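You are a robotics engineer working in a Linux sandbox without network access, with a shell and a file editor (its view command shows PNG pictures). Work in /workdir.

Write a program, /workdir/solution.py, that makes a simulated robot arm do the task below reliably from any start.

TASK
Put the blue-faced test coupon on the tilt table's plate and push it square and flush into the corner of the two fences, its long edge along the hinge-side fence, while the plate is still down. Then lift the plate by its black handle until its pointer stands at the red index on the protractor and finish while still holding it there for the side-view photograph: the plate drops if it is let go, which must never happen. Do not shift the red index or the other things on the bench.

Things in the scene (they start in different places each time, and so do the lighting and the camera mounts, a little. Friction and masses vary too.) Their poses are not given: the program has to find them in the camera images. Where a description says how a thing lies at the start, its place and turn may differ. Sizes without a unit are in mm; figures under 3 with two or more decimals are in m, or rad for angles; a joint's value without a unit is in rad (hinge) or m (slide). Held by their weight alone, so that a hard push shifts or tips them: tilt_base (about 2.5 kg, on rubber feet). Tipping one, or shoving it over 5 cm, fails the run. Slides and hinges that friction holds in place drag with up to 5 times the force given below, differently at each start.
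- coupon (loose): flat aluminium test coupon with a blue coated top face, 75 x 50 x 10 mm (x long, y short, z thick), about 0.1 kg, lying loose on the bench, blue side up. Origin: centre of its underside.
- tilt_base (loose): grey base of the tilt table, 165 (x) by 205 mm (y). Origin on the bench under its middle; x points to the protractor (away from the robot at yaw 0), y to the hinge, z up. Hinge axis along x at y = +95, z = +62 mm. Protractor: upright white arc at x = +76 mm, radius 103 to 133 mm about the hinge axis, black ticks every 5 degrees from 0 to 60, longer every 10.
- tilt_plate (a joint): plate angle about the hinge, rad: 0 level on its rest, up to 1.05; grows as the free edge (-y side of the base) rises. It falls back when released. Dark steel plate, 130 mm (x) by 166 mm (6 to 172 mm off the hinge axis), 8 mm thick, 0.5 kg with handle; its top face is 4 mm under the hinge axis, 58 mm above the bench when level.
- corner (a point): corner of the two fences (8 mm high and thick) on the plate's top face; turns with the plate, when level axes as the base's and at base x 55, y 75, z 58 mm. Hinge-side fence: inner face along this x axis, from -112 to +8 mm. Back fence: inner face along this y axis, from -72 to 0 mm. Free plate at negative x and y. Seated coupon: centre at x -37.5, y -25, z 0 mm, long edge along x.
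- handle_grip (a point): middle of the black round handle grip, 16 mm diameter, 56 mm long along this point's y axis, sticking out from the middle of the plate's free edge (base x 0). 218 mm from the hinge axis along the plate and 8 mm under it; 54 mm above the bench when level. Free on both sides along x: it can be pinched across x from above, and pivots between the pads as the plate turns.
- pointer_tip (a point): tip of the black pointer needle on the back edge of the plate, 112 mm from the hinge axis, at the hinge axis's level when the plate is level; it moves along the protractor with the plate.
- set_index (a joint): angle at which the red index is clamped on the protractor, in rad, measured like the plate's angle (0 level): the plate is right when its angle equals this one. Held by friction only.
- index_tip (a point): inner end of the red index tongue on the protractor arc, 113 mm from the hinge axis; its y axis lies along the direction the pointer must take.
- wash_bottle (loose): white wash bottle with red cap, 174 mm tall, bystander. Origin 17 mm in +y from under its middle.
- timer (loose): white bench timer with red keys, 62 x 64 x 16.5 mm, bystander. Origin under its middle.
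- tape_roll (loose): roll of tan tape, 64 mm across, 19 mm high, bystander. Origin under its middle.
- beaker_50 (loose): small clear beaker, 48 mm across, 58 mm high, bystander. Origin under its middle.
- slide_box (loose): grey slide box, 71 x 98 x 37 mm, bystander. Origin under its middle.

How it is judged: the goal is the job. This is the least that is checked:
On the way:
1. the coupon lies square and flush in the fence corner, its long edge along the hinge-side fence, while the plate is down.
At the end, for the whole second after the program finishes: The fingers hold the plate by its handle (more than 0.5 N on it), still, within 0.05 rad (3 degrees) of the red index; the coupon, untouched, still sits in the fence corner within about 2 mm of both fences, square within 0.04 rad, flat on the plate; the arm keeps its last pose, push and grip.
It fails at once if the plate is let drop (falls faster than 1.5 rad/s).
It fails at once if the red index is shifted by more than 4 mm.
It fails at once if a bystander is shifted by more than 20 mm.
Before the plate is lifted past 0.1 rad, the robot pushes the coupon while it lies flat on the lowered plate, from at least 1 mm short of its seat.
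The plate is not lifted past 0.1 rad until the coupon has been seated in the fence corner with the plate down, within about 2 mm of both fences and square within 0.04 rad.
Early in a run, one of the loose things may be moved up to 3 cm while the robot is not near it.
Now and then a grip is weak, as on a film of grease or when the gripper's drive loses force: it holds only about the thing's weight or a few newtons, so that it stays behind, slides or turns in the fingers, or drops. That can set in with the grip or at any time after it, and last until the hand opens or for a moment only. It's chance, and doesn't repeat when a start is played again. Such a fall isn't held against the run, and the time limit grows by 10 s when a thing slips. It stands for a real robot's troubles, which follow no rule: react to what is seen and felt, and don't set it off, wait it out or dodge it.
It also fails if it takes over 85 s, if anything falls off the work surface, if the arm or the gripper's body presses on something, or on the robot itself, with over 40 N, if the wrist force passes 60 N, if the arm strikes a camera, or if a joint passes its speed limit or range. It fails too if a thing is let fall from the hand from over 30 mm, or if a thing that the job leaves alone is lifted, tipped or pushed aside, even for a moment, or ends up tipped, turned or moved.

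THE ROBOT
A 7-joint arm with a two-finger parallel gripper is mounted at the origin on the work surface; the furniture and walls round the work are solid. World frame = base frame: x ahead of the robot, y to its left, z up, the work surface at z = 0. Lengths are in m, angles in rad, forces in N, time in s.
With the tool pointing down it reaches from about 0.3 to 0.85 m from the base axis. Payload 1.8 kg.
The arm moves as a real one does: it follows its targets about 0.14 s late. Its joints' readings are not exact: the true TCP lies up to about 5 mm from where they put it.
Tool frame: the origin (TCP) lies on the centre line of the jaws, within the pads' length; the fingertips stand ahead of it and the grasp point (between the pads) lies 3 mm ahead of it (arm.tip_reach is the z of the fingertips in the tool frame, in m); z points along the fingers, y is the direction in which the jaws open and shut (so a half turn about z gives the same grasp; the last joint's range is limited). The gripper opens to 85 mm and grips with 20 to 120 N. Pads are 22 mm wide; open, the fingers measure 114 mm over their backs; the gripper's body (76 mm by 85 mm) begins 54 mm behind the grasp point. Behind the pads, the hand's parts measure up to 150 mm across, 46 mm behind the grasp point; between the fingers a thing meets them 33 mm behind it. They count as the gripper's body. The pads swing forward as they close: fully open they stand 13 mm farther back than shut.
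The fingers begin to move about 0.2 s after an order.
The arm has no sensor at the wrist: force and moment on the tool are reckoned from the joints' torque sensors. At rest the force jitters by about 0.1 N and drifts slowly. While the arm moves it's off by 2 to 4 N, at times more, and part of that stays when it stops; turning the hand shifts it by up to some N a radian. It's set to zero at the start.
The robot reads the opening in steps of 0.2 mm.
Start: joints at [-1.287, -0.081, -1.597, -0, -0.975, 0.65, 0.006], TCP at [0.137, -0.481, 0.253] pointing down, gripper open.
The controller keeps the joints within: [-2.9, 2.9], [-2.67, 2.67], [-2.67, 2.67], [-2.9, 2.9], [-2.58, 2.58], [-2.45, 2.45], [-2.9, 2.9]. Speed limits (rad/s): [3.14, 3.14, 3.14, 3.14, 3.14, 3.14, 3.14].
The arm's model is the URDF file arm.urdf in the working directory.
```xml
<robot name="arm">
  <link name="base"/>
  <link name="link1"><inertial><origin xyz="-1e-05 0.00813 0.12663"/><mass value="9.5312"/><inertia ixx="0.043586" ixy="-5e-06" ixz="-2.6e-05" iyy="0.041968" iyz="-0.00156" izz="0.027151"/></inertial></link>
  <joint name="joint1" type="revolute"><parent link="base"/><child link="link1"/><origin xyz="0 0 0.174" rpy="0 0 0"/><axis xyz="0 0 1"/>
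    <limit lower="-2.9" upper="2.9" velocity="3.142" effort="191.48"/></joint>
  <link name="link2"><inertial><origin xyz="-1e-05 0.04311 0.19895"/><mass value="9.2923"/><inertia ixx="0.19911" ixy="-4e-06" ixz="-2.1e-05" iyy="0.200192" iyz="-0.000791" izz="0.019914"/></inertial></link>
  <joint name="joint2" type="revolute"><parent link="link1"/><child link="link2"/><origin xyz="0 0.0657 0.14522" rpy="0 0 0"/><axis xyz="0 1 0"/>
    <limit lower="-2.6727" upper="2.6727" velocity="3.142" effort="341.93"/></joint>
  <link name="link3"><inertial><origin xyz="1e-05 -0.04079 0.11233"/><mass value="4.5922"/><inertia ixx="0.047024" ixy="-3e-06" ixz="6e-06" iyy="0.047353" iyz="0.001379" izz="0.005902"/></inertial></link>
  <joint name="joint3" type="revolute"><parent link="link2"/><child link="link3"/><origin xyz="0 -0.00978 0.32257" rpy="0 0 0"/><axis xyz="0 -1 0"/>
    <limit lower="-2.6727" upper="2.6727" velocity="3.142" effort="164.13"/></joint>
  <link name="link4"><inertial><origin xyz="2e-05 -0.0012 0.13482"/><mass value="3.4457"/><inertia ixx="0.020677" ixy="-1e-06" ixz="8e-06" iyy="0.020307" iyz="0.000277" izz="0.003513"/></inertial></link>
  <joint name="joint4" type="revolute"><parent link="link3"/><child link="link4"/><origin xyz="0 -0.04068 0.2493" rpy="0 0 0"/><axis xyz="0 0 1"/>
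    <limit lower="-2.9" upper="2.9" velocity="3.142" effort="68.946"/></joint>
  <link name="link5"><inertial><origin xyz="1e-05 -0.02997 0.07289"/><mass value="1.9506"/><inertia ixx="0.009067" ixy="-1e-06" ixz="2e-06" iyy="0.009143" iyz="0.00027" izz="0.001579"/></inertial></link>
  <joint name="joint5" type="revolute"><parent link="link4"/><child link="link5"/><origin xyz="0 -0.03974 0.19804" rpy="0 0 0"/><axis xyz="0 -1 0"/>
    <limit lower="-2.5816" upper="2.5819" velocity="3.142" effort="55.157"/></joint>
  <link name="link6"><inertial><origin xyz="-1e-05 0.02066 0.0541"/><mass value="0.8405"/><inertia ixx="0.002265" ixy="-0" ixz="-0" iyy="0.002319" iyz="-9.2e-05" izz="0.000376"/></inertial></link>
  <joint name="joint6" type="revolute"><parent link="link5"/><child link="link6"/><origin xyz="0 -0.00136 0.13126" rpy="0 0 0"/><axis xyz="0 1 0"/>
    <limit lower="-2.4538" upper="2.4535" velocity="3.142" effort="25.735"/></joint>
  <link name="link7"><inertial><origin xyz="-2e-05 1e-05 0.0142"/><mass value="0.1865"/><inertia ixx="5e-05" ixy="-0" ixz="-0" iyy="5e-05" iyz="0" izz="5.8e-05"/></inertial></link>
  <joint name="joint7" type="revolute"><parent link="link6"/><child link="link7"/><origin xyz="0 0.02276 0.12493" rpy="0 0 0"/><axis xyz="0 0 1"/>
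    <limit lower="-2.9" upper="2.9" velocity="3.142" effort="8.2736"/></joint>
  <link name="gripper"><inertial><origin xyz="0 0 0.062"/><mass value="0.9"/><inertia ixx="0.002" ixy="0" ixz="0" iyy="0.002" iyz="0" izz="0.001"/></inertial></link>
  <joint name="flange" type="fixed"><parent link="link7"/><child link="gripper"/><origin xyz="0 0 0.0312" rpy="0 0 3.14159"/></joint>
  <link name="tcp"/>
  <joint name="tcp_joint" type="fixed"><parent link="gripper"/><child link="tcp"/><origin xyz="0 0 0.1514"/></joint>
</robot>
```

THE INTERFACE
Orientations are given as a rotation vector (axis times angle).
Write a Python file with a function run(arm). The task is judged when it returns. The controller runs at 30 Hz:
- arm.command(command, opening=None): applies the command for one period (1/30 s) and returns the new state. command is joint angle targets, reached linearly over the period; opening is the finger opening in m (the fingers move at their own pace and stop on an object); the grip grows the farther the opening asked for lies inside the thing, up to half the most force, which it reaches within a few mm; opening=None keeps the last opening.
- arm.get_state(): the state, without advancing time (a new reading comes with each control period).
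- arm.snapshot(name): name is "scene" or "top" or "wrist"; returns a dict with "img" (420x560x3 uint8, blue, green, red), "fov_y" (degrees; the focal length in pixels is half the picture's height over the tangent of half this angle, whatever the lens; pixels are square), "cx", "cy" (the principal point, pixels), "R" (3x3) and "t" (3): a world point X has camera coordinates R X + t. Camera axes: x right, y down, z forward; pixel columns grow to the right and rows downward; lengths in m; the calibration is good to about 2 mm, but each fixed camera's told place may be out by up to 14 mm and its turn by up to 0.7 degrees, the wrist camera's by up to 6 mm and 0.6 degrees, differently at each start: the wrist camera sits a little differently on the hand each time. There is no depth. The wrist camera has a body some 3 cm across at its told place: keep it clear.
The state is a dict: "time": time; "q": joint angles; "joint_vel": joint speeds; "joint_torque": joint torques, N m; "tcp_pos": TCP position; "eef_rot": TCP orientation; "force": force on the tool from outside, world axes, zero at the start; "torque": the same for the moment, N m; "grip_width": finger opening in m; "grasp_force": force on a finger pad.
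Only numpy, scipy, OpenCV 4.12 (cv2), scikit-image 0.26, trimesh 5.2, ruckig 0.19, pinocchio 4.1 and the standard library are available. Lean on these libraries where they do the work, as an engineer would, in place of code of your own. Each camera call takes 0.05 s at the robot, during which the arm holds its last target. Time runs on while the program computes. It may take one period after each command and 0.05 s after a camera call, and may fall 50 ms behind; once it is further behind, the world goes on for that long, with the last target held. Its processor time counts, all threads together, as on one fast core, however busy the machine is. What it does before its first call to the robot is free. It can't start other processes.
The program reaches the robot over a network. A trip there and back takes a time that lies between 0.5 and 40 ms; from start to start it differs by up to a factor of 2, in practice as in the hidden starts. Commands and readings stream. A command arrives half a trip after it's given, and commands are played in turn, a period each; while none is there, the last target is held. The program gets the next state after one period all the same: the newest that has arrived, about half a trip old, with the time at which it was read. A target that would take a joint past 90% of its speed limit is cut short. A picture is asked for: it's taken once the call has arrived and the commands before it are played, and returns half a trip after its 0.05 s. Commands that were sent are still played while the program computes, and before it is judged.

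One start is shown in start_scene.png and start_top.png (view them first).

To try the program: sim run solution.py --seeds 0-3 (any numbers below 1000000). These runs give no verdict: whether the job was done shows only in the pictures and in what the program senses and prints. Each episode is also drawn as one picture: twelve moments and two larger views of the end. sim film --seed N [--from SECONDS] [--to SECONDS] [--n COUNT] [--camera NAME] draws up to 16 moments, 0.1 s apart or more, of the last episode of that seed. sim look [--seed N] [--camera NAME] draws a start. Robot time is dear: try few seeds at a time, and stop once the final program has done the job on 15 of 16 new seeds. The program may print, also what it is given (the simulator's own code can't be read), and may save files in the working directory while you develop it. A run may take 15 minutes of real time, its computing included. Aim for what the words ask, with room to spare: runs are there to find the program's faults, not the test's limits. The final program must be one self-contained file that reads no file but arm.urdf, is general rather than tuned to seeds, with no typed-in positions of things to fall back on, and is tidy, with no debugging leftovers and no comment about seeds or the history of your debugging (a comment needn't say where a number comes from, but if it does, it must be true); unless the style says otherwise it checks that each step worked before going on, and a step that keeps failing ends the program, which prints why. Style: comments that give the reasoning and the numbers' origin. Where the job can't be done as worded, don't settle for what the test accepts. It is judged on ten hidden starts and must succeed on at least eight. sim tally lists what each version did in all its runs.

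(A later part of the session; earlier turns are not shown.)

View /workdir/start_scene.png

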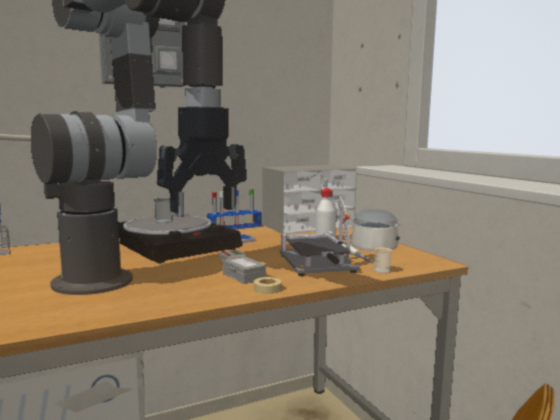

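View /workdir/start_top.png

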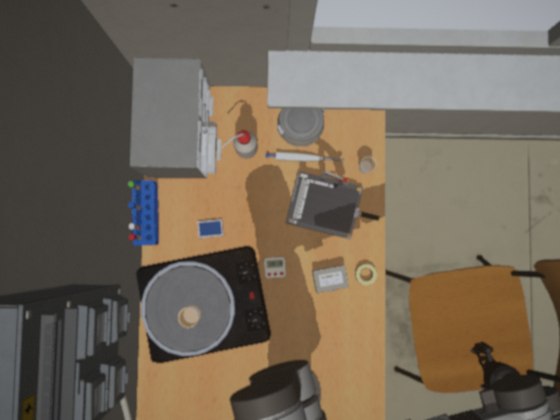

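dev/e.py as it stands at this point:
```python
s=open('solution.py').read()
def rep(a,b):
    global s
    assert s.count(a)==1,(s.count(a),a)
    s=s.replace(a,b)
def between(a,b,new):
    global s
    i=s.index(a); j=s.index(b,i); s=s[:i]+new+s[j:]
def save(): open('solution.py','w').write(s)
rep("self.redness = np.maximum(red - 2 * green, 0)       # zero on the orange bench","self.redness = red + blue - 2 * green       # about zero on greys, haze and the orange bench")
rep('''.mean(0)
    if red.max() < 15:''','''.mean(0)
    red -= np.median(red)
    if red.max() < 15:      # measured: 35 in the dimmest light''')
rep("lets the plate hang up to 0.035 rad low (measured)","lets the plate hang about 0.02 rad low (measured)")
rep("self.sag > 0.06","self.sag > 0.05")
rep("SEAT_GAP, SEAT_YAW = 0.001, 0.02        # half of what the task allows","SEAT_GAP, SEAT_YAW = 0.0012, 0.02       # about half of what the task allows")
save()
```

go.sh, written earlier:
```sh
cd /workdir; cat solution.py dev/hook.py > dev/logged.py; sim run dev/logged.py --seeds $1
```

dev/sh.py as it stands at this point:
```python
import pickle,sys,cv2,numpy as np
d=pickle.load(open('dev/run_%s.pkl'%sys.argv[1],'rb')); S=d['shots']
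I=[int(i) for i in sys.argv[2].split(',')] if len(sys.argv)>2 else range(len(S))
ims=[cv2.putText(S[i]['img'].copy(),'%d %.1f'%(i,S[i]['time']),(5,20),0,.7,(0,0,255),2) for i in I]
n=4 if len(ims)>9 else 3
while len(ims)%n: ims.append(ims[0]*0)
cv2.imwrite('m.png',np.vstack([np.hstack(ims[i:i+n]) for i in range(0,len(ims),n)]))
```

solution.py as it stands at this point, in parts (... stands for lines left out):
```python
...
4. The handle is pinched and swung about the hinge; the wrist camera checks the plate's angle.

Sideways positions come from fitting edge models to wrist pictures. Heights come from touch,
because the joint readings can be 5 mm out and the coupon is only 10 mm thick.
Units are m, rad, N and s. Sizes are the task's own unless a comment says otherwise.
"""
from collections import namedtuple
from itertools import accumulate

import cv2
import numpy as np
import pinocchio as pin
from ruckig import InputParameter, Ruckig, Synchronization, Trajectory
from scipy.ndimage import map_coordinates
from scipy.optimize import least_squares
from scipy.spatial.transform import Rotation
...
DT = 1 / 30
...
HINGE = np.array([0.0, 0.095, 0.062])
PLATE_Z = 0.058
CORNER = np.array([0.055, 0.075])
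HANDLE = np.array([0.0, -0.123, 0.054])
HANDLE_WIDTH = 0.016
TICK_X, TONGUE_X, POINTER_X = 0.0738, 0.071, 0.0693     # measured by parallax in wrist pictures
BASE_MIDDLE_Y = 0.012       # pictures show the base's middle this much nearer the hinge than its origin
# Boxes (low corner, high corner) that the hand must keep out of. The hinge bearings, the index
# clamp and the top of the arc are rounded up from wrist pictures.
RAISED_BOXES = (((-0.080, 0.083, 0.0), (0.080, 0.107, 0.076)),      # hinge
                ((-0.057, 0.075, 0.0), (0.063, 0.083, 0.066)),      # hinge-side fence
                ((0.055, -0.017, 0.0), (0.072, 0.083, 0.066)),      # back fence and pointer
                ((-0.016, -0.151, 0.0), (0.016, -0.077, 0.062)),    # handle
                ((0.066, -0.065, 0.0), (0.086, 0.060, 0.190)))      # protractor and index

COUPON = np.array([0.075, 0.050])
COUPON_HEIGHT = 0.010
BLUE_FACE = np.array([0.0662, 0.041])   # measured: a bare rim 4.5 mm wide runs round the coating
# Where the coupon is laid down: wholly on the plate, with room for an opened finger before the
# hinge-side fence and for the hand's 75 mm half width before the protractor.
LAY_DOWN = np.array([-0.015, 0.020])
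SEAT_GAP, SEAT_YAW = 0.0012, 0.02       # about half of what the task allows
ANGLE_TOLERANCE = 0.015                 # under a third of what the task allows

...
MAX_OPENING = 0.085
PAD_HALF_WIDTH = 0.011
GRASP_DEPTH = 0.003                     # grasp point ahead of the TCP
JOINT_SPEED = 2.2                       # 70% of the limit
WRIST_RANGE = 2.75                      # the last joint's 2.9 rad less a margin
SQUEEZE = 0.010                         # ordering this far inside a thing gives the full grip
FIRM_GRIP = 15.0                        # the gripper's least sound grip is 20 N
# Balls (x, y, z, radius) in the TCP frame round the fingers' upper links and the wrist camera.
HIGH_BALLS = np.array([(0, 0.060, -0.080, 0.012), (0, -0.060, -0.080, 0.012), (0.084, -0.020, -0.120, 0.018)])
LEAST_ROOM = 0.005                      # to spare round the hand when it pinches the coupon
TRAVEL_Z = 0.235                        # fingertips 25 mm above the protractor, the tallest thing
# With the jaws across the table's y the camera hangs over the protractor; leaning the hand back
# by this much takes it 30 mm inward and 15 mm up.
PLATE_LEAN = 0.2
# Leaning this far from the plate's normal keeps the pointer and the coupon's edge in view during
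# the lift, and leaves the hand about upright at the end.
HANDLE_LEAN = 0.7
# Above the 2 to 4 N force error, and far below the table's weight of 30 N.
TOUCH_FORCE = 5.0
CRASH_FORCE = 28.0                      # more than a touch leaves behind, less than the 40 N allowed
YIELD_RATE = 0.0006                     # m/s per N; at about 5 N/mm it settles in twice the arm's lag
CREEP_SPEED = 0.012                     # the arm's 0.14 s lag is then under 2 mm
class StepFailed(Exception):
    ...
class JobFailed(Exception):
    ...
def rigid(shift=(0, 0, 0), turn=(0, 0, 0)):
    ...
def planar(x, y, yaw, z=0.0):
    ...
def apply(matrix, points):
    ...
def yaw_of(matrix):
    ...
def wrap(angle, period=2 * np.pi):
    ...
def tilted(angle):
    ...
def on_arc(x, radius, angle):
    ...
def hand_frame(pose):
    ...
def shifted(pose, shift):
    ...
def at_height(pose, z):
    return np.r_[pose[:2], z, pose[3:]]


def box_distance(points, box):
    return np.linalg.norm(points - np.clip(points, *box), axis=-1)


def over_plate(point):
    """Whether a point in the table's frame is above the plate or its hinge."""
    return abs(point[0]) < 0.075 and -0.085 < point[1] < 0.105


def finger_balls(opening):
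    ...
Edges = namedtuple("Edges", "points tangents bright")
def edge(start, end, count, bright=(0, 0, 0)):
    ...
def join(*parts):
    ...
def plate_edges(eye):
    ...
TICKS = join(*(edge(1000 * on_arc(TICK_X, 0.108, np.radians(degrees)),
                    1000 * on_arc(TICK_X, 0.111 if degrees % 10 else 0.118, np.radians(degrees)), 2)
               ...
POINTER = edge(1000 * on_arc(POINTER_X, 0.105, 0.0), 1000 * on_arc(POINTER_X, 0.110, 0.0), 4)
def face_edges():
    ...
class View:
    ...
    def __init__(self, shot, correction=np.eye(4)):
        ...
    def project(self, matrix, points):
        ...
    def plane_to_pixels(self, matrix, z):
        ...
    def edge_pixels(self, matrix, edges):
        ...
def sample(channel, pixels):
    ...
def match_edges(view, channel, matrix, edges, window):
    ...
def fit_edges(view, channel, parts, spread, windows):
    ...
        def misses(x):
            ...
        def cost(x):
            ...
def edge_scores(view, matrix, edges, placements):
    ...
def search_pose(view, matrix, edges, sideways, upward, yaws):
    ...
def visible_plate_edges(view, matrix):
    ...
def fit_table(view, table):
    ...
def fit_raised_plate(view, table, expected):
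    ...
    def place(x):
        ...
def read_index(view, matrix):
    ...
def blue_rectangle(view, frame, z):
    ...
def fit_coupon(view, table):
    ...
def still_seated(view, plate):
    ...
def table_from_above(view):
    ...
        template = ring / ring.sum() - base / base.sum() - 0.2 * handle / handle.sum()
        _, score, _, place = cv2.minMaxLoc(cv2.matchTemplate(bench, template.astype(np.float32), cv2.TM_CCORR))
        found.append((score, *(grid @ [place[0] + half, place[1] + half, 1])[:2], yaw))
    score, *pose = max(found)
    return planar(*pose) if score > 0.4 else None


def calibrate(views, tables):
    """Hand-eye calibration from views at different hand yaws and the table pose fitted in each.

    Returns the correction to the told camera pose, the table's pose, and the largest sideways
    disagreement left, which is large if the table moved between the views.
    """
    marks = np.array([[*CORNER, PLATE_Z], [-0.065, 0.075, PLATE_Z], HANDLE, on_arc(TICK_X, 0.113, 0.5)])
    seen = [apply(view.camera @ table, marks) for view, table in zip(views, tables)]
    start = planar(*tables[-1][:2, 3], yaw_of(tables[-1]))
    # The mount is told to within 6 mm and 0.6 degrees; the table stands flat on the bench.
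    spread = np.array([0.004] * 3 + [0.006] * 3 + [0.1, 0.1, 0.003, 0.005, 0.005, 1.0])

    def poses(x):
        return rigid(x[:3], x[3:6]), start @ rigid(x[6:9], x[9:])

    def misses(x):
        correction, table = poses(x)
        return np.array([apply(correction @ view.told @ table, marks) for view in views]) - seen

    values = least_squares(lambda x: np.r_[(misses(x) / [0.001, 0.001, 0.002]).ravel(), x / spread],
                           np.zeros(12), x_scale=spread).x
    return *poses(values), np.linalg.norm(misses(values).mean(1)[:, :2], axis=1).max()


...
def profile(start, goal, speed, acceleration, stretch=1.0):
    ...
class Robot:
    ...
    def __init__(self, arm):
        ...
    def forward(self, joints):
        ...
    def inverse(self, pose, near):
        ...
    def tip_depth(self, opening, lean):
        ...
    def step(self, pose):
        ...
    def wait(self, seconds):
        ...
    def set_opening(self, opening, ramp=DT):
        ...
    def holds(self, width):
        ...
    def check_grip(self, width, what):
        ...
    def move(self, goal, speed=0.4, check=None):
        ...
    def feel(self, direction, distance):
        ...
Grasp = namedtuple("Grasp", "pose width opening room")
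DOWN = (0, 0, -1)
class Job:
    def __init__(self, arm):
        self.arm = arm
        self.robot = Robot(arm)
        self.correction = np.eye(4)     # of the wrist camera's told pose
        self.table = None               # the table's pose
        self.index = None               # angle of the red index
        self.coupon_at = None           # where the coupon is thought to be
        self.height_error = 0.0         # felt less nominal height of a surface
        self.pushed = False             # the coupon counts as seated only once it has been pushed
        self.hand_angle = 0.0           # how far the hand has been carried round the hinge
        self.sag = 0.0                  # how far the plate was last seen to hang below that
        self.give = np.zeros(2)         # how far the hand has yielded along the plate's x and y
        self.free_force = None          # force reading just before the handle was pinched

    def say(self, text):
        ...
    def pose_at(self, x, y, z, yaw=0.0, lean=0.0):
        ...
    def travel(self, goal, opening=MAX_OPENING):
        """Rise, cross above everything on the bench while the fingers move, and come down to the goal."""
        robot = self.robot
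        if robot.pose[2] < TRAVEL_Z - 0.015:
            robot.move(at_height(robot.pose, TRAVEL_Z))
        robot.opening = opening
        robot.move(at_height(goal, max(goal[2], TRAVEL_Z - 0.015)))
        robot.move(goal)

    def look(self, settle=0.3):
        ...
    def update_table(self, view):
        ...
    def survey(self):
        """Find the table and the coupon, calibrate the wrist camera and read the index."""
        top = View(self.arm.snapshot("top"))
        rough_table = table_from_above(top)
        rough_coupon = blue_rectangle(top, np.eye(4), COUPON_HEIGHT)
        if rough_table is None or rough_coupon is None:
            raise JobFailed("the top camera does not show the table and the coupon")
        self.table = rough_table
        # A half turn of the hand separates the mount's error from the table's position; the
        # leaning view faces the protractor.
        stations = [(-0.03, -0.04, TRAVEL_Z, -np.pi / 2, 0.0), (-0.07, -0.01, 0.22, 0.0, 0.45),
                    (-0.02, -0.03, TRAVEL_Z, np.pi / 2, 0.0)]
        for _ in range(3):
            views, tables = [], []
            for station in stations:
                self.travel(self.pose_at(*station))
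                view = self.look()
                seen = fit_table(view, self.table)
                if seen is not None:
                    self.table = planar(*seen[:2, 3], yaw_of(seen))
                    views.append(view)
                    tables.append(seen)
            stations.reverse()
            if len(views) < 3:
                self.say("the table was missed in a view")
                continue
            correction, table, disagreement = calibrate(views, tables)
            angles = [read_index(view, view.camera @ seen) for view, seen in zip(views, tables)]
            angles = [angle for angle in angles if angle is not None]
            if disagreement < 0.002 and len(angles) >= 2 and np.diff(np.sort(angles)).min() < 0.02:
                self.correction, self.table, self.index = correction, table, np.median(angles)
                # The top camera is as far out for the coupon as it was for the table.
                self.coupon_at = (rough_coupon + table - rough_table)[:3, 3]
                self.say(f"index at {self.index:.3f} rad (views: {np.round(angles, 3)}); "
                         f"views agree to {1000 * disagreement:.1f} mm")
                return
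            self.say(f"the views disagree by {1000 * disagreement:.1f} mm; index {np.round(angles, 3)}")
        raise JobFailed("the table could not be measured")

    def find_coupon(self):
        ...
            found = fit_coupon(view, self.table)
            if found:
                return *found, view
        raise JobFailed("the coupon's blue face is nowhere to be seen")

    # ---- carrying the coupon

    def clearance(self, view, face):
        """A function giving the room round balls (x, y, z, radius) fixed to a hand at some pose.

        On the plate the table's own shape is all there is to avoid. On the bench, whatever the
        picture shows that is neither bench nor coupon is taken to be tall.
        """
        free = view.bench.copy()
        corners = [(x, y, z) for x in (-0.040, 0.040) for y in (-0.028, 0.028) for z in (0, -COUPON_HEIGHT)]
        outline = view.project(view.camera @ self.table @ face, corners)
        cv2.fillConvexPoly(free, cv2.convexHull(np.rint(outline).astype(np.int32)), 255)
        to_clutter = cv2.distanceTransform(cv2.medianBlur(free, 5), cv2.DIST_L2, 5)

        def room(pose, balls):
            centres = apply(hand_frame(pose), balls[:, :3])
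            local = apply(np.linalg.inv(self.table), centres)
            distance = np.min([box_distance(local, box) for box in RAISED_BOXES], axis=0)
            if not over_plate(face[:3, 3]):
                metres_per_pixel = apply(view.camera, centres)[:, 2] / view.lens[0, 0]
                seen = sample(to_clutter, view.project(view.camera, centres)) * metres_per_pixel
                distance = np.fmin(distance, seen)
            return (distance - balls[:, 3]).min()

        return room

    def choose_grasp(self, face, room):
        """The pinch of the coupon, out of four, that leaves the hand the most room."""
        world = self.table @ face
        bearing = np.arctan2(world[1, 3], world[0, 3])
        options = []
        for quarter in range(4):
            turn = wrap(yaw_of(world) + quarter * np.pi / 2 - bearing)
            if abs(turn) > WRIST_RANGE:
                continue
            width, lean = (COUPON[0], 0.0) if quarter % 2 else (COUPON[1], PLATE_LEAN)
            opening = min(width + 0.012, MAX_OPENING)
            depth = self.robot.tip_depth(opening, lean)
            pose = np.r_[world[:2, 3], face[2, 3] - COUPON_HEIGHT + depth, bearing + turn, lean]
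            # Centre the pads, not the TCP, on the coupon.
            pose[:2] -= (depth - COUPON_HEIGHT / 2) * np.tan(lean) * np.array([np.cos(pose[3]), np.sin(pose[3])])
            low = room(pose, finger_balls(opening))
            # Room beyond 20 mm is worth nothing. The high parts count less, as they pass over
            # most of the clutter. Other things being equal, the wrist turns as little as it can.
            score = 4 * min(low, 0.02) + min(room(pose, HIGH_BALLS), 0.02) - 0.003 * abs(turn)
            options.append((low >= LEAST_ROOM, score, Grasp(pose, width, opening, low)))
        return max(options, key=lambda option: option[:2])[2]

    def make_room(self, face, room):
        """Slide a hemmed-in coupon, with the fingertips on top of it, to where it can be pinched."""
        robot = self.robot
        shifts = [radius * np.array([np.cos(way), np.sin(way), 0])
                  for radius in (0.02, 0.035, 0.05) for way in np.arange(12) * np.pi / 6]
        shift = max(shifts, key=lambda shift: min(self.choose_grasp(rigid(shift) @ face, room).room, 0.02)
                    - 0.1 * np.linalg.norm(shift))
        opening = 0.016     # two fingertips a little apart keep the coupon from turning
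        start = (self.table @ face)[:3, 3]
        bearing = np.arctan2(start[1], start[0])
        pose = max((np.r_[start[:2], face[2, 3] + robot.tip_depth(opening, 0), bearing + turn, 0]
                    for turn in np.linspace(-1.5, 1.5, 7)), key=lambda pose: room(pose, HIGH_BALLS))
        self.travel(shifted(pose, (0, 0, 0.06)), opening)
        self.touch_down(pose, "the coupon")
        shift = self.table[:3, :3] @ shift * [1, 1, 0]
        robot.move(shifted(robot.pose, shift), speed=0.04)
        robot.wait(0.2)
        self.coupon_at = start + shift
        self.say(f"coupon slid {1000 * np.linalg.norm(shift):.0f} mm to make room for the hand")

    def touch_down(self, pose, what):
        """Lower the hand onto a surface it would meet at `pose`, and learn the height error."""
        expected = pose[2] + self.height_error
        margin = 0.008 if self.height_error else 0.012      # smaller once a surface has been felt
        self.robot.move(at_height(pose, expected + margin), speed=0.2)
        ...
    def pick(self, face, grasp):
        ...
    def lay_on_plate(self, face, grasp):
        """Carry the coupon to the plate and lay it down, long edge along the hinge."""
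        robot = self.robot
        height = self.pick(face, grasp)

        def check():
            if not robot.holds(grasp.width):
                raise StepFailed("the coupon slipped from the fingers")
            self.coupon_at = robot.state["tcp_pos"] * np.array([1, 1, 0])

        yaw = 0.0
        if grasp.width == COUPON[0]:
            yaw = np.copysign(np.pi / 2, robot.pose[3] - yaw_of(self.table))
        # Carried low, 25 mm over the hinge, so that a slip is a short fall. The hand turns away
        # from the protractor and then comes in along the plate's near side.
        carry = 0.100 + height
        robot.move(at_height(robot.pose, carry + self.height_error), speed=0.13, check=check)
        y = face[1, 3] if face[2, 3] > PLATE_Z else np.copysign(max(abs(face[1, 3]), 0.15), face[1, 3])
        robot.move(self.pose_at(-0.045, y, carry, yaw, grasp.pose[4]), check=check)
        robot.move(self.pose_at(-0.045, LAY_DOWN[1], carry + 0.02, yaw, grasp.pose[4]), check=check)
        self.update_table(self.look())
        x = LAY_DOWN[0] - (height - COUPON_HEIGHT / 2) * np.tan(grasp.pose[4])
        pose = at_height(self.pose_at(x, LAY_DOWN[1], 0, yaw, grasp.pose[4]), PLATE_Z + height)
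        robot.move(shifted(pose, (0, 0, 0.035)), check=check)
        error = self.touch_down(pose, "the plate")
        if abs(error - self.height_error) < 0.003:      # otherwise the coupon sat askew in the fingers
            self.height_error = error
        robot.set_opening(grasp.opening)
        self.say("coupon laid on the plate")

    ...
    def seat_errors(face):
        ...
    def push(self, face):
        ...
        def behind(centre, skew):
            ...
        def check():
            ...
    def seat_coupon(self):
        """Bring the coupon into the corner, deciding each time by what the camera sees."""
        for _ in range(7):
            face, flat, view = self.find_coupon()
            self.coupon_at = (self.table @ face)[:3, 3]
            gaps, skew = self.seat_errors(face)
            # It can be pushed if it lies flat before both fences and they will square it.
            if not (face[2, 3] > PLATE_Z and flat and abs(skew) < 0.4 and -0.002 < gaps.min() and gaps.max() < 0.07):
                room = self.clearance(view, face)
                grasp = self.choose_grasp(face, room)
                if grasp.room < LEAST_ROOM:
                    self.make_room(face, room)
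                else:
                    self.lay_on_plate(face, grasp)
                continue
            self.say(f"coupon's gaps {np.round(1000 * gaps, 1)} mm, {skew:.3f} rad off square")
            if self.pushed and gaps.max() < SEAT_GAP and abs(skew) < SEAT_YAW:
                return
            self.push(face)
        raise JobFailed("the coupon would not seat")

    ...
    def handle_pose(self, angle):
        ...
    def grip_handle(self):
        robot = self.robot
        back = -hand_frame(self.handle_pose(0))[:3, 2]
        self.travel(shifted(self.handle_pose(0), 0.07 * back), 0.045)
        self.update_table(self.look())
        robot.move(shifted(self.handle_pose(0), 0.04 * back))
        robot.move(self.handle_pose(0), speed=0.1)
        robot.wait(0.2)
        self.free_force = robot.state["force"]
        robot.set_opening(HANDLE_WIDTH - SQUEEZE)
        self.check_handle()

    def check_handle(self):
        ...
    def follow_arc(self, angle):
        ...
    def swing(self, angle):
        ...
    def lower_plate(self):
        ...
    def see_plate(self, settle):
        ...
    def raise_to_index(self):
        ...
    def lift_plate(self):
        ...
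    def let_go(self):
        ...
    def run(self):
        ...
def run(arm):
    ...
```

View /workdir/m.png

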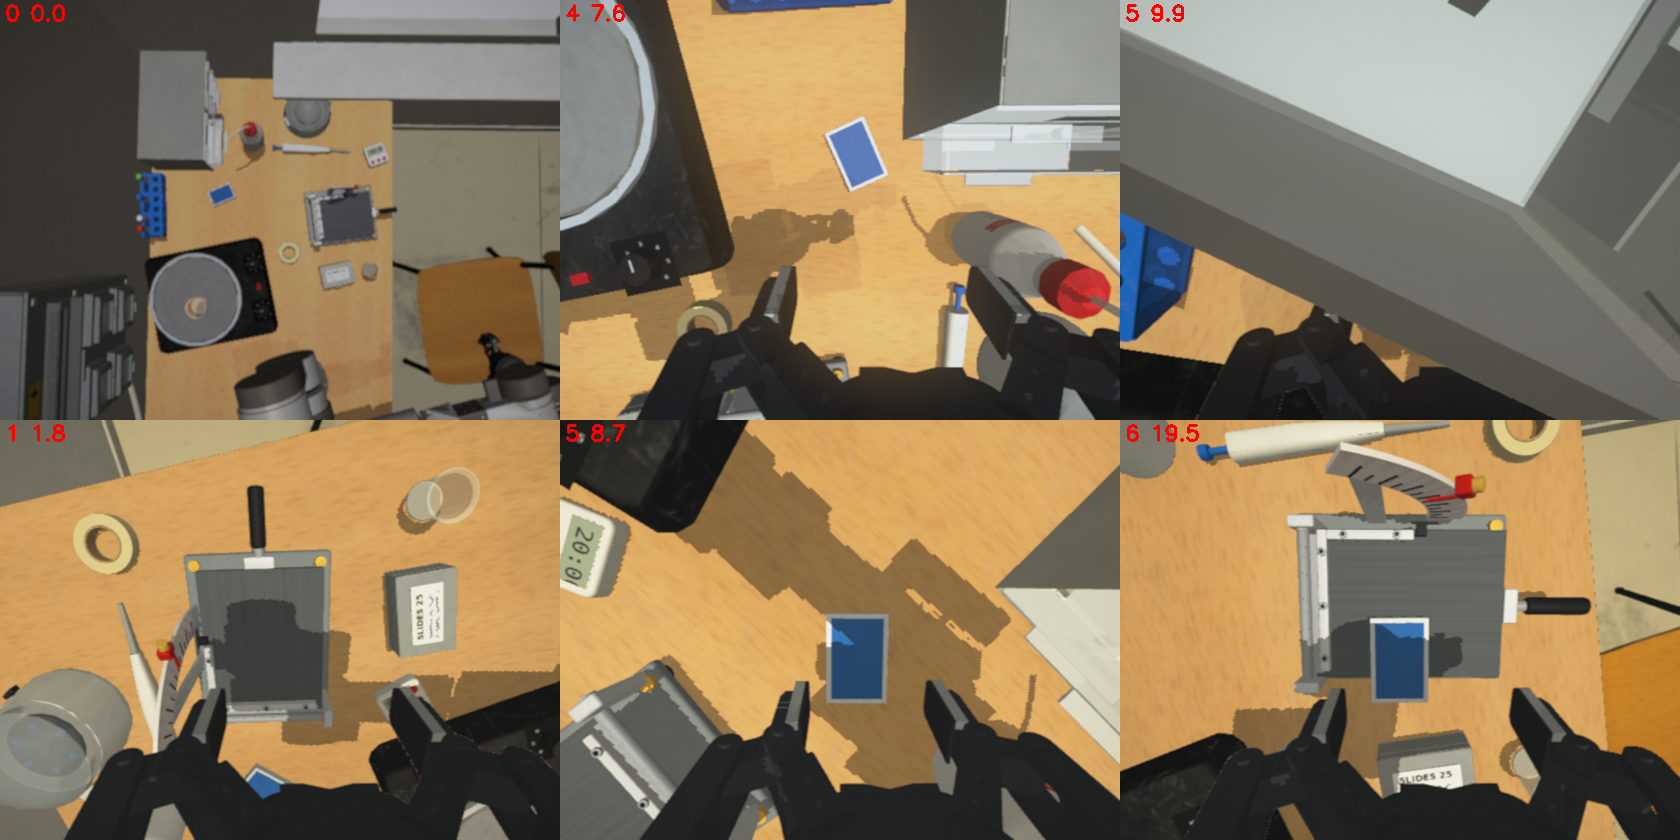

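```bash
cd /workdir; cat dev/ed.py - > dev/e.py <<'E'
between("# Balls (x, y, z, radius) in the TCP frame round the fingers' upper","# With the jaws across",'''# Balls (x, y, z, radius) in the TCP frame round the fingers' upper links, the wrist and its camera.
HIGH_BALLS = np.array([(0, 0.063, -0.080, 0.014), (0, -0.063, -0.080, 0.014),
                       (0, 0, -0.130, 0.045), (0.084, -0.020, -0.120, 0.020)])
LEAST_ROOM = 0.005                      # to spare round the hand when it pinches the coupon
TRAVEL_Z = 0.265                        # fingertips 25 mm over the drawer cabinet (217 mm, measured)
SURVEY_Z = 0.225                        # open fingertips 30 mm over the protractor
''')
rep('''        if robot.pose[2] < TRAVEL_Z - 0.015:
            robot.move(at_height(robot.pose, TRAVEL_Z))
        robot.opening = opening
        robot.move(at_height(goal, max(goal[2], TRAVEL_Z - 0.015)))
''','''        ends = apply(np.linalg.inv(self.table), [robot.pose[:3], goal[:3]])
        # Close round the table, only the protractor has to be cleared.
        height = SURVEY_Z if (abs(ends[:, :2] - [0, -0.06]) < [0.1, 0.15]).all() else TRAVEL_Z
        robot.move(at_height(robot.pose, max(robot.pose[2], height)))
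        robot.opening = opening
        robot.move(at_height(goal, max(goal[2], height)))
''')
between("        stations = [","        for _ in range(3):",'''        stations = [(-0.06, -0.04, SURVEY_Z, -np.pi / 2, 0.0), (-0.07, -0.01, SURVEY_Z, 0.0, 0.45),
                    (-0.02, -0.03, SURVEY_Z, np.pi / 2, 0.0)]
''')
rep("                self.travel(self.pose_at(*station))\n","                self.robot.move(self.pose_at(*station))\n")
rep('''                # The top camera is as far out for the coupon as it was for the table.
                self.coupon_at = (rough_coupon + table - rough_table)[:3, 3]
''','''                # The top camera is as far out for everything else as it was for the table.
                shift = (rough_table - table)[:3, 3] * [1, 1, 0]
                self.coupon_at = rough_coupon[:3, 3] - shift
                top.camera = top.camera @ rigid(shift)
                self.clutter_from_above = ClutterMap(top, [
                    box_corners(rigid(-shift) @ rough_coupon, FACE_BOX, 0.008), *self.table_outline(0.012)])
''')
rep('''        self.height_error = 0.0 ''','''        self.clutter_from_above = None  # what the top camera saw standing about
        self.height_error = 0.0 ''')
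between("    def clearance(self","    def choose_grasp(",'''    def table_outline(self, margin):
        return [box_corners(self.table, box, margin) for box in (BASE_BOX, *RAISED_BOXES)]

    def clearance(self, view, face):
        """A function giving the least room round the hand on its way down to a pose at the coupon."""
        coupon = box_corners(self.table @ face, FACE_BOX, 0.003)
        low_clutter = ClutterMap(view, [coupon])
        high_clutter = ClutterMap(view, [coupon, *self.table_outline(0.004)])

        def to_table(centres):
            local = apply(np.linalg.inv(self.table), centres)
            return np.min([box_distance(local, box) for box in RAISED_BOXES], axis=0)

        def room(pose, opening):
            balls = finger_balls(opening)
            centres = apply(hand_frame(pose), balls[:, :3])
            low = to_table(centres)
            if not over_plate(face[:3, 3]):
                low = np.fmin(low, low_clutter.distance(centres))
            # Seen from the wrist, low things far off lie behind the high parts, so the top view has
            # its say as well: a place is free if either camera sees the bench through it.
            centres = apply(hand_frame(pose), HIGH_BALLS[:, :3]) + np.outer([0, 0.045, 0.09], [0, 0, 1])[:, None]
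            seen = np.fmax(high_clutter.distance(centres), self.clutter_from_above.distance(centres))
            high = np.fmin(to_table(centres), seen)
            return min((low - balls[:, 3]).min(), (high - HIGH_BALLS[:, 3]).min())

        return room

''')
between("            low = room(pose, finger_balls(opening))","    def make_room(",'''            spare = room(pose, opening)
            # Room beyond 20 mm is worth nothing; then the wrist turns as little as it can.
            options.append((min(spare, 0.02) - 0.001 * abs(turn), Grasp(pose, width, opening, spare)))
        return max(options, key=lambda option: option[0])[1]

''')
between("        pose = max((np.r_[start[:2]","        self.travel(shifted(pose, (0, 0, 0.06))",'''        shift = self.table[:3, :3] @ shift * [1, 1, 0]

        def spare(pose):
            return min(room(pose, opening), room(shifted(pose, shift), opening), 0.02)

        pose = max((np.r_[start[:2], face[2, 3] + robot.tip_depth(opening, 0), bearing + turn, 0]
                    for turn in sorted(np.linspace(-WRIST_RANGE + 0.15, WRIST_RANGE - 0.15, 17), key=abs)), key=spare)
        print('   slide spare',spare(pose),shift) #DBG
        if spare(pose) < 0:
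            raise JobFailed("there is no room for the hand at the coupon")
''')
rep('''        self.touch_down(pose, "the coupon")
        shift = self.table[:3, :3] @ shift * [1, 1, 0]
''','''        self.touch_down(pose, "the coupon")
''')
between("        # Carried low, 25 mm over","        self.update_table(self.look())\n        x =",'''        # Carried low, 25 mm over the hinge, so that a slip is a short fall. The hand comes in along
        # the plate's near side, away from the protractor, and turns only once it is clear of the clutter.
        carry = 0.100 + height
        robot.move(at_height(robot.pose, carry + self.height_error), speed=0.13, check=check)
        if not over_plate(face[:3, 3]):
            entry = self.pose_at(-0.045, np.clip(face[1, 3], -0.13, 0.13), carry)
            robot.move(np.r_[entry[:3], robot.pose[3:]], check=check)
        robot.move(self.pose_at(-0.035, LAY_DOWN[1], carry + 0.02, yaw, grasp.pose[4]), check=check)
''')
rep("def calibrate(",'''class ClutterMap:
    """Whatever a picture shows that is not bench, leaving out the given convex bodies."""

    def __init__(self, view, left_out):
        free = view.bench.copy()
        for corners in left_out:
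            outline = np.rint(view.project(view.camera, corners)).astype(np.int32)
            cv2.fillConvexPoly(free, cv2.convexHull(outline), 255)
        self.view = view
        self.pixels_to_clutter = cv2.distanceTransform(cv2.medianBlur(free, 3), cv2.DIST_L2, 5)

    def distance(self, points):
        """From points to the nearest line of sight that ends on clutter; NaN if out of view."""
        view = self.view
        metres_per_pixel = apply(view.camera, points)[..., 2] / view.lens[0, 0]
        return sample(self.pixels_to_clutter, view.project(view.camera, points)) * metres_per_pixel


def calibrate(''')
rep("def over_plate(",'''def box_corners(matrix, box, margin):
    """Corners of a box that is widened by a margin and placed by `matrix`."""
    return apply(matrix, list(product(*np.add(box, np.outer([-margin, margin], [1, 1, 0])).T)))


def over_plate(''')
rep("import accumulate","import accumulate, product")
rep("RAISED_BOXES = (","BASE_BOX = ((-0.083, -0.091, 0.0), (0.083, 0.115, PLATE_Z))\nRAISED_BOXES = (")
rep("BLUE_FACE = ","FACE_BOX = ((*-COUPON / 2, -COUPON_HEIGHT), (*COUPON / 2, 0.0))     # the coupon, about its face's middle\nBLUE_FACE = ")
rep("                if grasp.room < LEAST_ROOM:","                print('   room',round(grasp.room*1e3,1),grasp.width,np.round(grasp.pose,3)) #DBG\n                if grasp.room < LEAST_ROOM:")
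save()
E
python dev/e.py
cat > dev/t8.py <<'E'
import sys; sys.path.insert(0,'.')
from solution import *
import pickle,time
class A:
    tip_reach=.022
    def get_state(s): return dict(q=[-1.287,-.081,-1.597,0,-.975,.65,0])
ims=[]
for n in sys.argv[1:]:
    d=pickle.load(open('dev/run_%s.pkl'%n,'rb')); S=d['shots']; c=S[4]; j=Job(A()); j.table=c['table']; top=View(S[0]); rt=table_from_above(top); rc=blue_rectangle(top,np.eye(4),.01)
    shift=(rt-j.table)[:3,3]*[1,1,0]; top.camera=top.camera@rigid(shift); j.clutter_from_above=ClutterMap(top,[box_corners(rigid(-shift)@rc,FACE_BOX,.008),*j.table_outline(.012)])
    v=View(c,c['corr']); face,_=fit_coupon(v,j.table); room=j.clearance(v,face); t=time.time(); g=j.choose_grasp(face,room); t=time.time()-t
    print(n,np.round(g.pose,2),g.width,round(g.room,4),round(t,4),np.round(rc[:2,3]-shift[:2]-(j.table@face)[:2,3],3))
    a=top.image.copy(); a[j.clutter_from_above.pixels_to_clutter==0]//=2; a[j.clutter_from_above.pixels_to_clutter==0,0]+=100
    b=v.image.copy(); m=ClutterMap(v,[]).pixels_to_clutter==0; b[m]//=2; b[m,0]+=100
    for im,w in ((a,top),(b,v)):
        for u in w.project(w.camera,apply(hand_frame(g.pose),np.vstack([HIGH_BALLS,finger_balls(g.opening)])[:,:3])): cv2.circle(im,tuple(u.astype(int)),2,(0,255,0),-1)
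    ims.append(np.hstack([cv2.resize(a[80:290,130:410],None,fx=2,fy=2),b]))
cv2.imwrite('m.png',np.vstack([np.hstack(ims[i:i+2]) for i in range(0,len(ims),2)]))
E
python dev/t8.py 4012 5484 6826 4302 6394 7163 5943 4918 4086 6596
```

View /workdir/m.png

```text
4012 [ 0.59  0.26  0.02 -1.15  0.2 ] 0.05 -0.0169 0.0022 [-0.02 -0.01]
5484 [ 0.6   0.15  0.01 -2.37  0.  ] 0.075 0.0244 0.0024 [-0.01   0.016]
6826 [0.5  0.18 0.02 0.29 0.2 ] 0.05 -0.008 0.0012 [0.011 0.007]
4302 [0.5  0.26 0.02 0.85 0.2 ] 0.05 0.0213 0.0013 [-0.016 -0.005]
6394 [0.53 0.19 0.02 0.9  0.2 ] 0.05 0.0359 0.0017 [-0.026  0.   ]
7163 [ 0.55  0.29  0.01 -2.13  0.  ] 0.075 0.0163 0.0018 [-0.012  0.007]
5943 [0.51 0.15 0.02 0.55 0.2 ] 0.05 0.0059 0.0016 [-0.022  0.005]
4918 [ 0.56  0.27  0.01 -1.89  0.  ] 0.075 -0.0048 0.0021 [-0.017 -0.011]
4086 [ 0.53  0.16  0.01 -1.05  0.  ] 0.075 0.0123 0.0011 [ 0.025 -0.014]
6596 [ 0.51  0.25  0.02 -1.72  0.2 ] 0.05 0.0235 0.0028 [-0.023  0.004]
```

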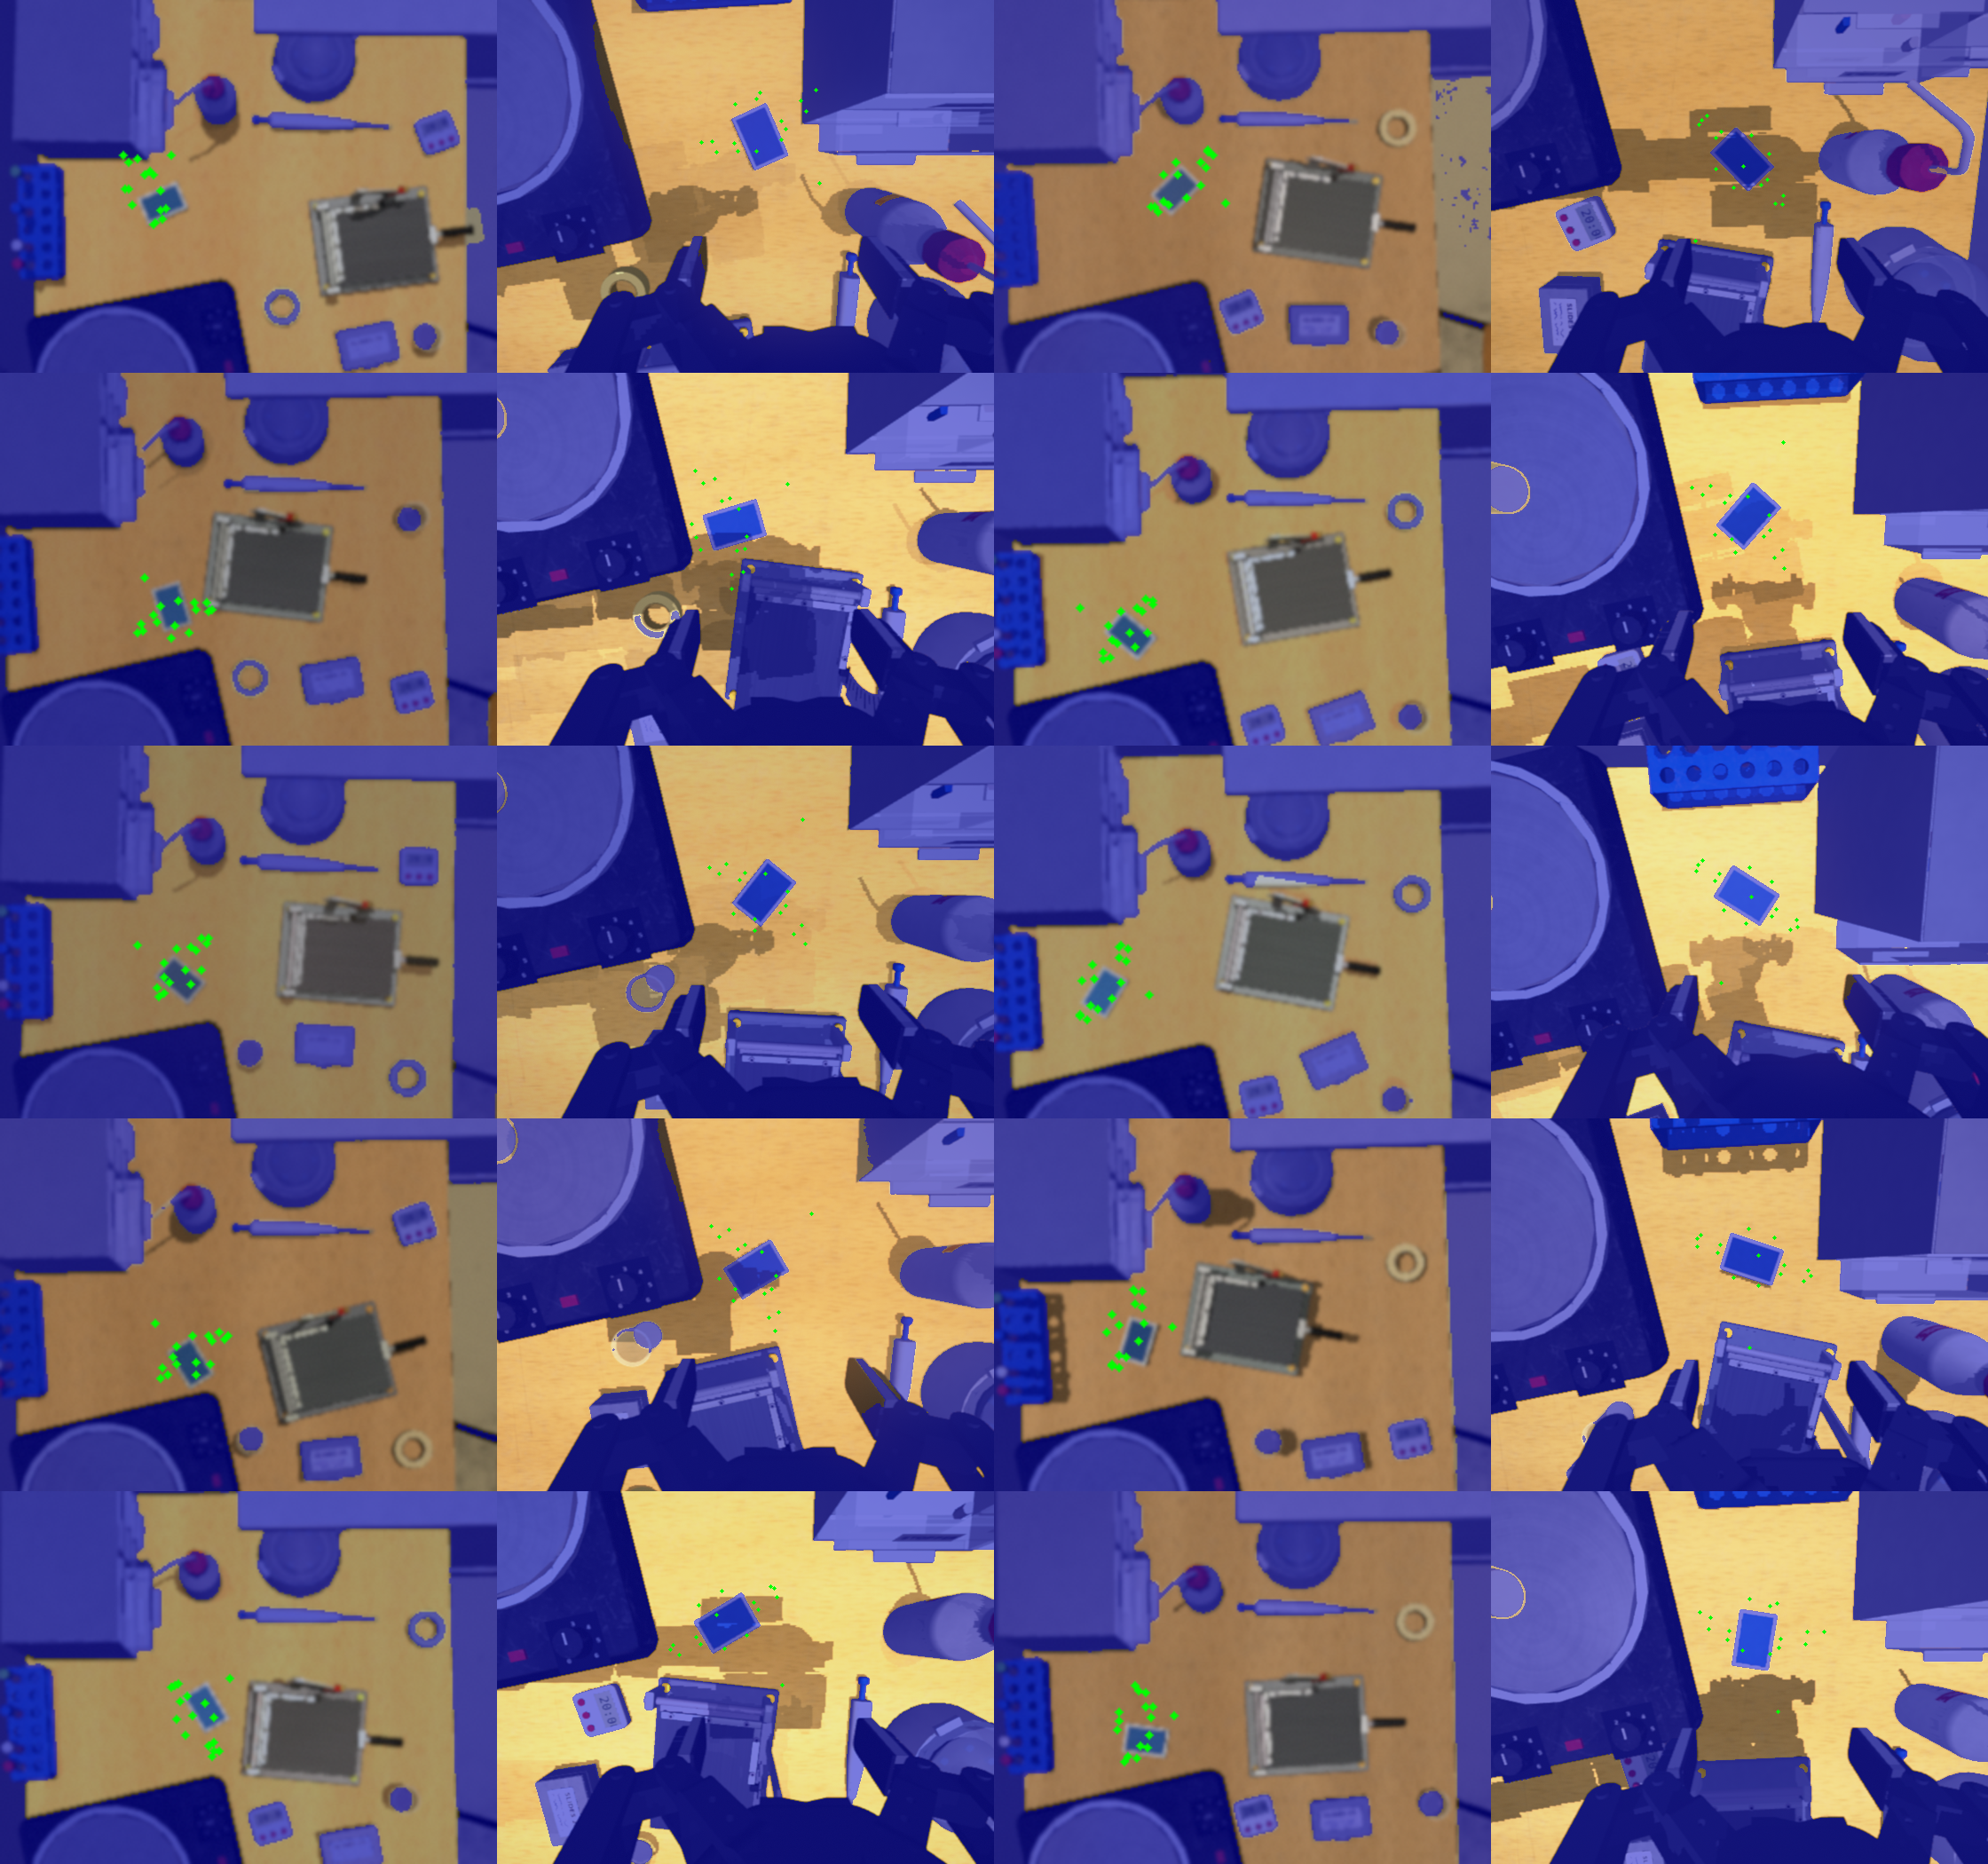

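```bash
cd /workdir; f(){ (cat solution.py dev/hook.py dev/fault.py; echo "MODE=$1; YY=$3") > dev/faulty.py; sim run dev/faulty.py --seeds $2; }; f 2 9 0; bash dev/go.sh 11-14
```

```text
seed 9: ran (9.42 s, 0.33 s of it while the program computed)
  peaks (forces smoothed over 0.04 s; joint_speed as a share of its limit): {'wrist_N': 1.78, 'joint_speed': 0.67}
  printed:
      5.7 s  index at 0.401 rad (views: [0.401 0.4   0.403]); views agree to 0.3 mm
       room -17.2 0.05 [ 0.591  0.255  0.018 -1.151  0.2  ]
       slide spare -0.02040458547003136 [-0.04951391 -0.00695505 -0.        ]
    Traceback (most recent call last):
      File "/workdir/dev/faulty.py", line 1119, in run
        JOB.append(Job(L)); JOB[0].run()
                            ~~~~~~~~~~^^
      File "/workdir/dev/faulty.py", line 1088, in run
        self.seat_coupon()
        ~~~~~~~~~~~~~~~~^^
      File "/workdir/dev/faulty.py", line 962, in seat_coupon
        self.make_room(face, room)
        ~~~~~~~~~~~~~~^^^^^^^^^^^^
      File "/workdir/dev/faulty.py", line 825, in make_room
        raise JobFailed("there is no room for the hand at the coupon")
    program.JobFailed: there is no room for the hand at the coupon
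    
    dev/run_4007.pkl corr [ 2.2  0.5 -2.3] tab [ 0.5115 -0.1354  0.0015] 0.14 herr 0.0
seed 9 drawn, picture: /workdir/pics/film_19_9.png
1 run
seed 11: ran (9.6 s, 0.34 s of it while the program computed)
  peaks (forces smoothed over 0.04 s; joint_speed as a share of its limit): {'wrist_N': 1.53, 'joint_speed': 0.66}
  printed:
      6.4 s  index at 0.737 rad (views: [0.729 0.739 0.737]); views agree to 0.3 mm
       room -14.0 0.075 [0.508 0.327 0.009 0.091 0.   ]
       slide spare -0.012980677561882127 [ 0.01414552 -0.04795725 -0.        ]
    Traceback (most recent call last):
      File "/workdir/dev/logged.py", line 1119, in run
        JOB.append(Job(L)); JOB[0].run()
                            ~~~~~~~~~~^^
      File "/workdir/dev/logged.py", line 1088, in run
        self.seat_coupon()
        ~~~~~~~~~~~~~~~~^^
      File "/workdir/dev/logged.py", line 962, in seat_coupon
        self.make_room(face, room)
        ~~~~~~~~~~~~~~^^^^^^^^^^^^
      File "/workdir/dev/logged.py", line 825, in make_room
        raise JobFailed("there is no room for the hand at the coupon")
    program.JobFailed: there is no room for the hand at the coupon
    
    dev/run_7370.pkl corr [1.7 5.3 1.4] tab [5.498e-01 1.017e-01 3.000e-04] -0.237 herr 0.0
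seed 12: ran (9.62 s, 0.62 s of it while the program computed)
  peaks (forces smoothed over 0.04 s; joint_speed as a share of its limit): {'wrist_N': 1.64, 'joint_speed': 0.65}
  printed:
      6.0 s  index at 0.723 rad (views: [0.718 0.723 0.724]); views agree to 0.3 mm
       room -13.9 0.075 [ 0.514  0.319  0.009 -0.544  0.   ]
       slide spare -0.008851533149373626 [ 0.01242565 -0.03272007 -0.        ]
    Traceback (most recent call last):
      File "/workdir/dev/logged.py", line 1119, in run
        JOB.append(Job(L)); JOB[0].run()
                            ~~~~~~~~~~^^
      File "/workdir/dev/logged.py", line 1088, in run
        self.seat_coupon()
        ~~~~~~~~~~~~~~~~^^
      File "/workdir/dev/logged.py", line 962, in seat_coupon
        self.make_room(face, room)
        ~~~~~~~~~~~~~~^^^^^^^^^^^^
      File "/workdir/dev/logged.py", line 825, in make_room
        raise JobFailed("there is no room for the hand at the coupon")
    program.JobFailed: there is no room for the hand at the coupon
    
    dev/run_7227.pkl corr [-1.4  0.2 -4.6] tab [ 0.5274 -0.0226  0.0006] -0.161 herr 0.0
seed 13: ran (47.18 s, 0.43 s of it while the program computed)
  peaks (forces smoothed over 0.04 s; joint_speed as a share of its limit): {'wrist_N': 11.15, 'joint_speed': 0.69}
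  printed:
      6.1 s  index at 0.723 rad (views: [0.723 0.724 0.723]); views agree to 0.3 mm
       room 20.9 0.075 [ 0.517  0.286  0.009 -1.698  0.   ]
     20.8 s  coupon laid on the plate
     23.8 s  coupon's gaps [34.9 29.2] mm, -0.015 rad off square
     33.5 s  coupon's gaps [-0.2  0. ] mm, -0.001 rad off square
     40.5 s  +0.645 rad to the index; the handle has moved 0.0 mm in the fingers
       sag 0.001 give [ 0.  -0.2] F [-0.1 -3.8 -2.2]
     42.2 s  +0.352 rad to the index; the handle has moved 0.6 mm in the fingers
       sag 0.005 give [ 0.  -0.2] F [ 4.5 -1.8 -0. ]
     44.0 s  +0.049 rad to the index; the handle has moved 0.7 mm in the fingers
       sag 0.0 give [ 0.3 -0. ] F [-0.7  5.  -3.2]
     45.0 s  +0.000 rad to the index; the handle has moved 0.6 mm in the fingers
       sag 0.002 give [-0.6  0.5] F [-5.9  4.1 -2.4]
     45.8 s  +0.000 rad to the index; the handle has moved 0.6 mm in the fingers
       sag 0.002 give [-0.6  0.5] F [-5.7  3.9 -2.5]
       coupon [0.  0.1 2.4] [26] 24
     45.8 s  holding the plate at the index
    dev/run_7235.pkl corr [ 2.7  1.2 -3.2] tab [0.5737 0.068  0.0007] -0.12 herr 1.9
seed 14: ran (33.81 s, 0.68 s of it while the program computed)
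  peaks (forces smoothed over 0.04 s; joint_speed as a share of its limit): {'wrist_N': 12.44, 'joint_speed': 0.67}
  printed:
      5.8 s  index at 0.560 rad (views: [0.555 0.56  0.56 ]); views agree to 0.3 mm
       room 32.9 0.05 [0.531 0.196 0.018 1.008 0.2  ]
     20.0 s  coupon laid on the plate
     22.1 s  coupon's gaps [30.3 30.7] mm, -0.001 rad off square
     31.8 s  coupon's gaps [ 0. -0.] mm, -0.000 rad off square
    Traceback (most recent call last):
      File "/workdir/dev/logged.py", line 1119, in run
        JOB.append(Job(L)); JOB[0].run()
                            ~~~~~~~~~~^^
      File "/workdir/dev/logged.py", line 1089, in run
        self.lift_plate()
        ~~~~~~~~~~~~~~~^^
      File "/workdir/dev/logged.py", line 1067, in lift_plate
        self.grip_handle()
        ~~~~~~~~~~~~~~~~^^
      File "/workdir/dev/logged.py", line 983, in grip_handle
        self.travel(shifted(self.handle_pose(0), 0.07 * back), 0.045)
        ~~~~~~~~~~~^^^^^^^^^^^^^^^^^^^^^^^^^^^^^^^^^^^^^^^^^^^^^^^^^^
      File "/workdir/dev/logged.py", line 676, in travel
        robot.move(at_height(goal, max(goal[2], height)))
        ~~~~~~~~~~^^^^^^^^^^^^^^^^^^^^^^^^^^^^^^^^^^^^^^^
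      File "/workdir/dev/logged.py", line 601, in move
        joints = np.array(list(accumulate(path, lambda near, pose: self.inverse(pose, near), initial=self.joints)))
                          ~~~~^^^^^^^^^^^^^^^^^^^^^^^^^^^^^^^^^^^^^^^^^^^^^^^^^^^^^^^^^^^^^^^^^^^^^^^^^^^^^^^^^^^^
      File "/workdir/dev/logged.py", line 601, in <lambda>
        joints = np.array(list(accumulate(path, lambda near, pose: self.inverse(pose, near), initial=self.joints)))
                                                                   ~~~~~~~~~~~~^^^^^^^^^^^^
      File "/workdir/dev/logged.py", line 560, in inverse
        raise JobFailed("a pose is out of the arm's reach")
    program.JobFailed: a pose is out of the arm's reach
    
    dev/run_5599.pkl corr [ 0.3  3.  -0.2] tab [ 0.5653 -0.1334  0.0016] 0.178 herr 3.9
seed 11 drawn, picture: /workdir/pics/film_23_11.png
seed 12 drawn, picture: /workdir/pics/film_23_12.png
seed 13 drawn, picture: /workdir/pics/film_23_13.png
seed 14 drawn, picture: /workdir/pics/film_23_14.png
4 run
```

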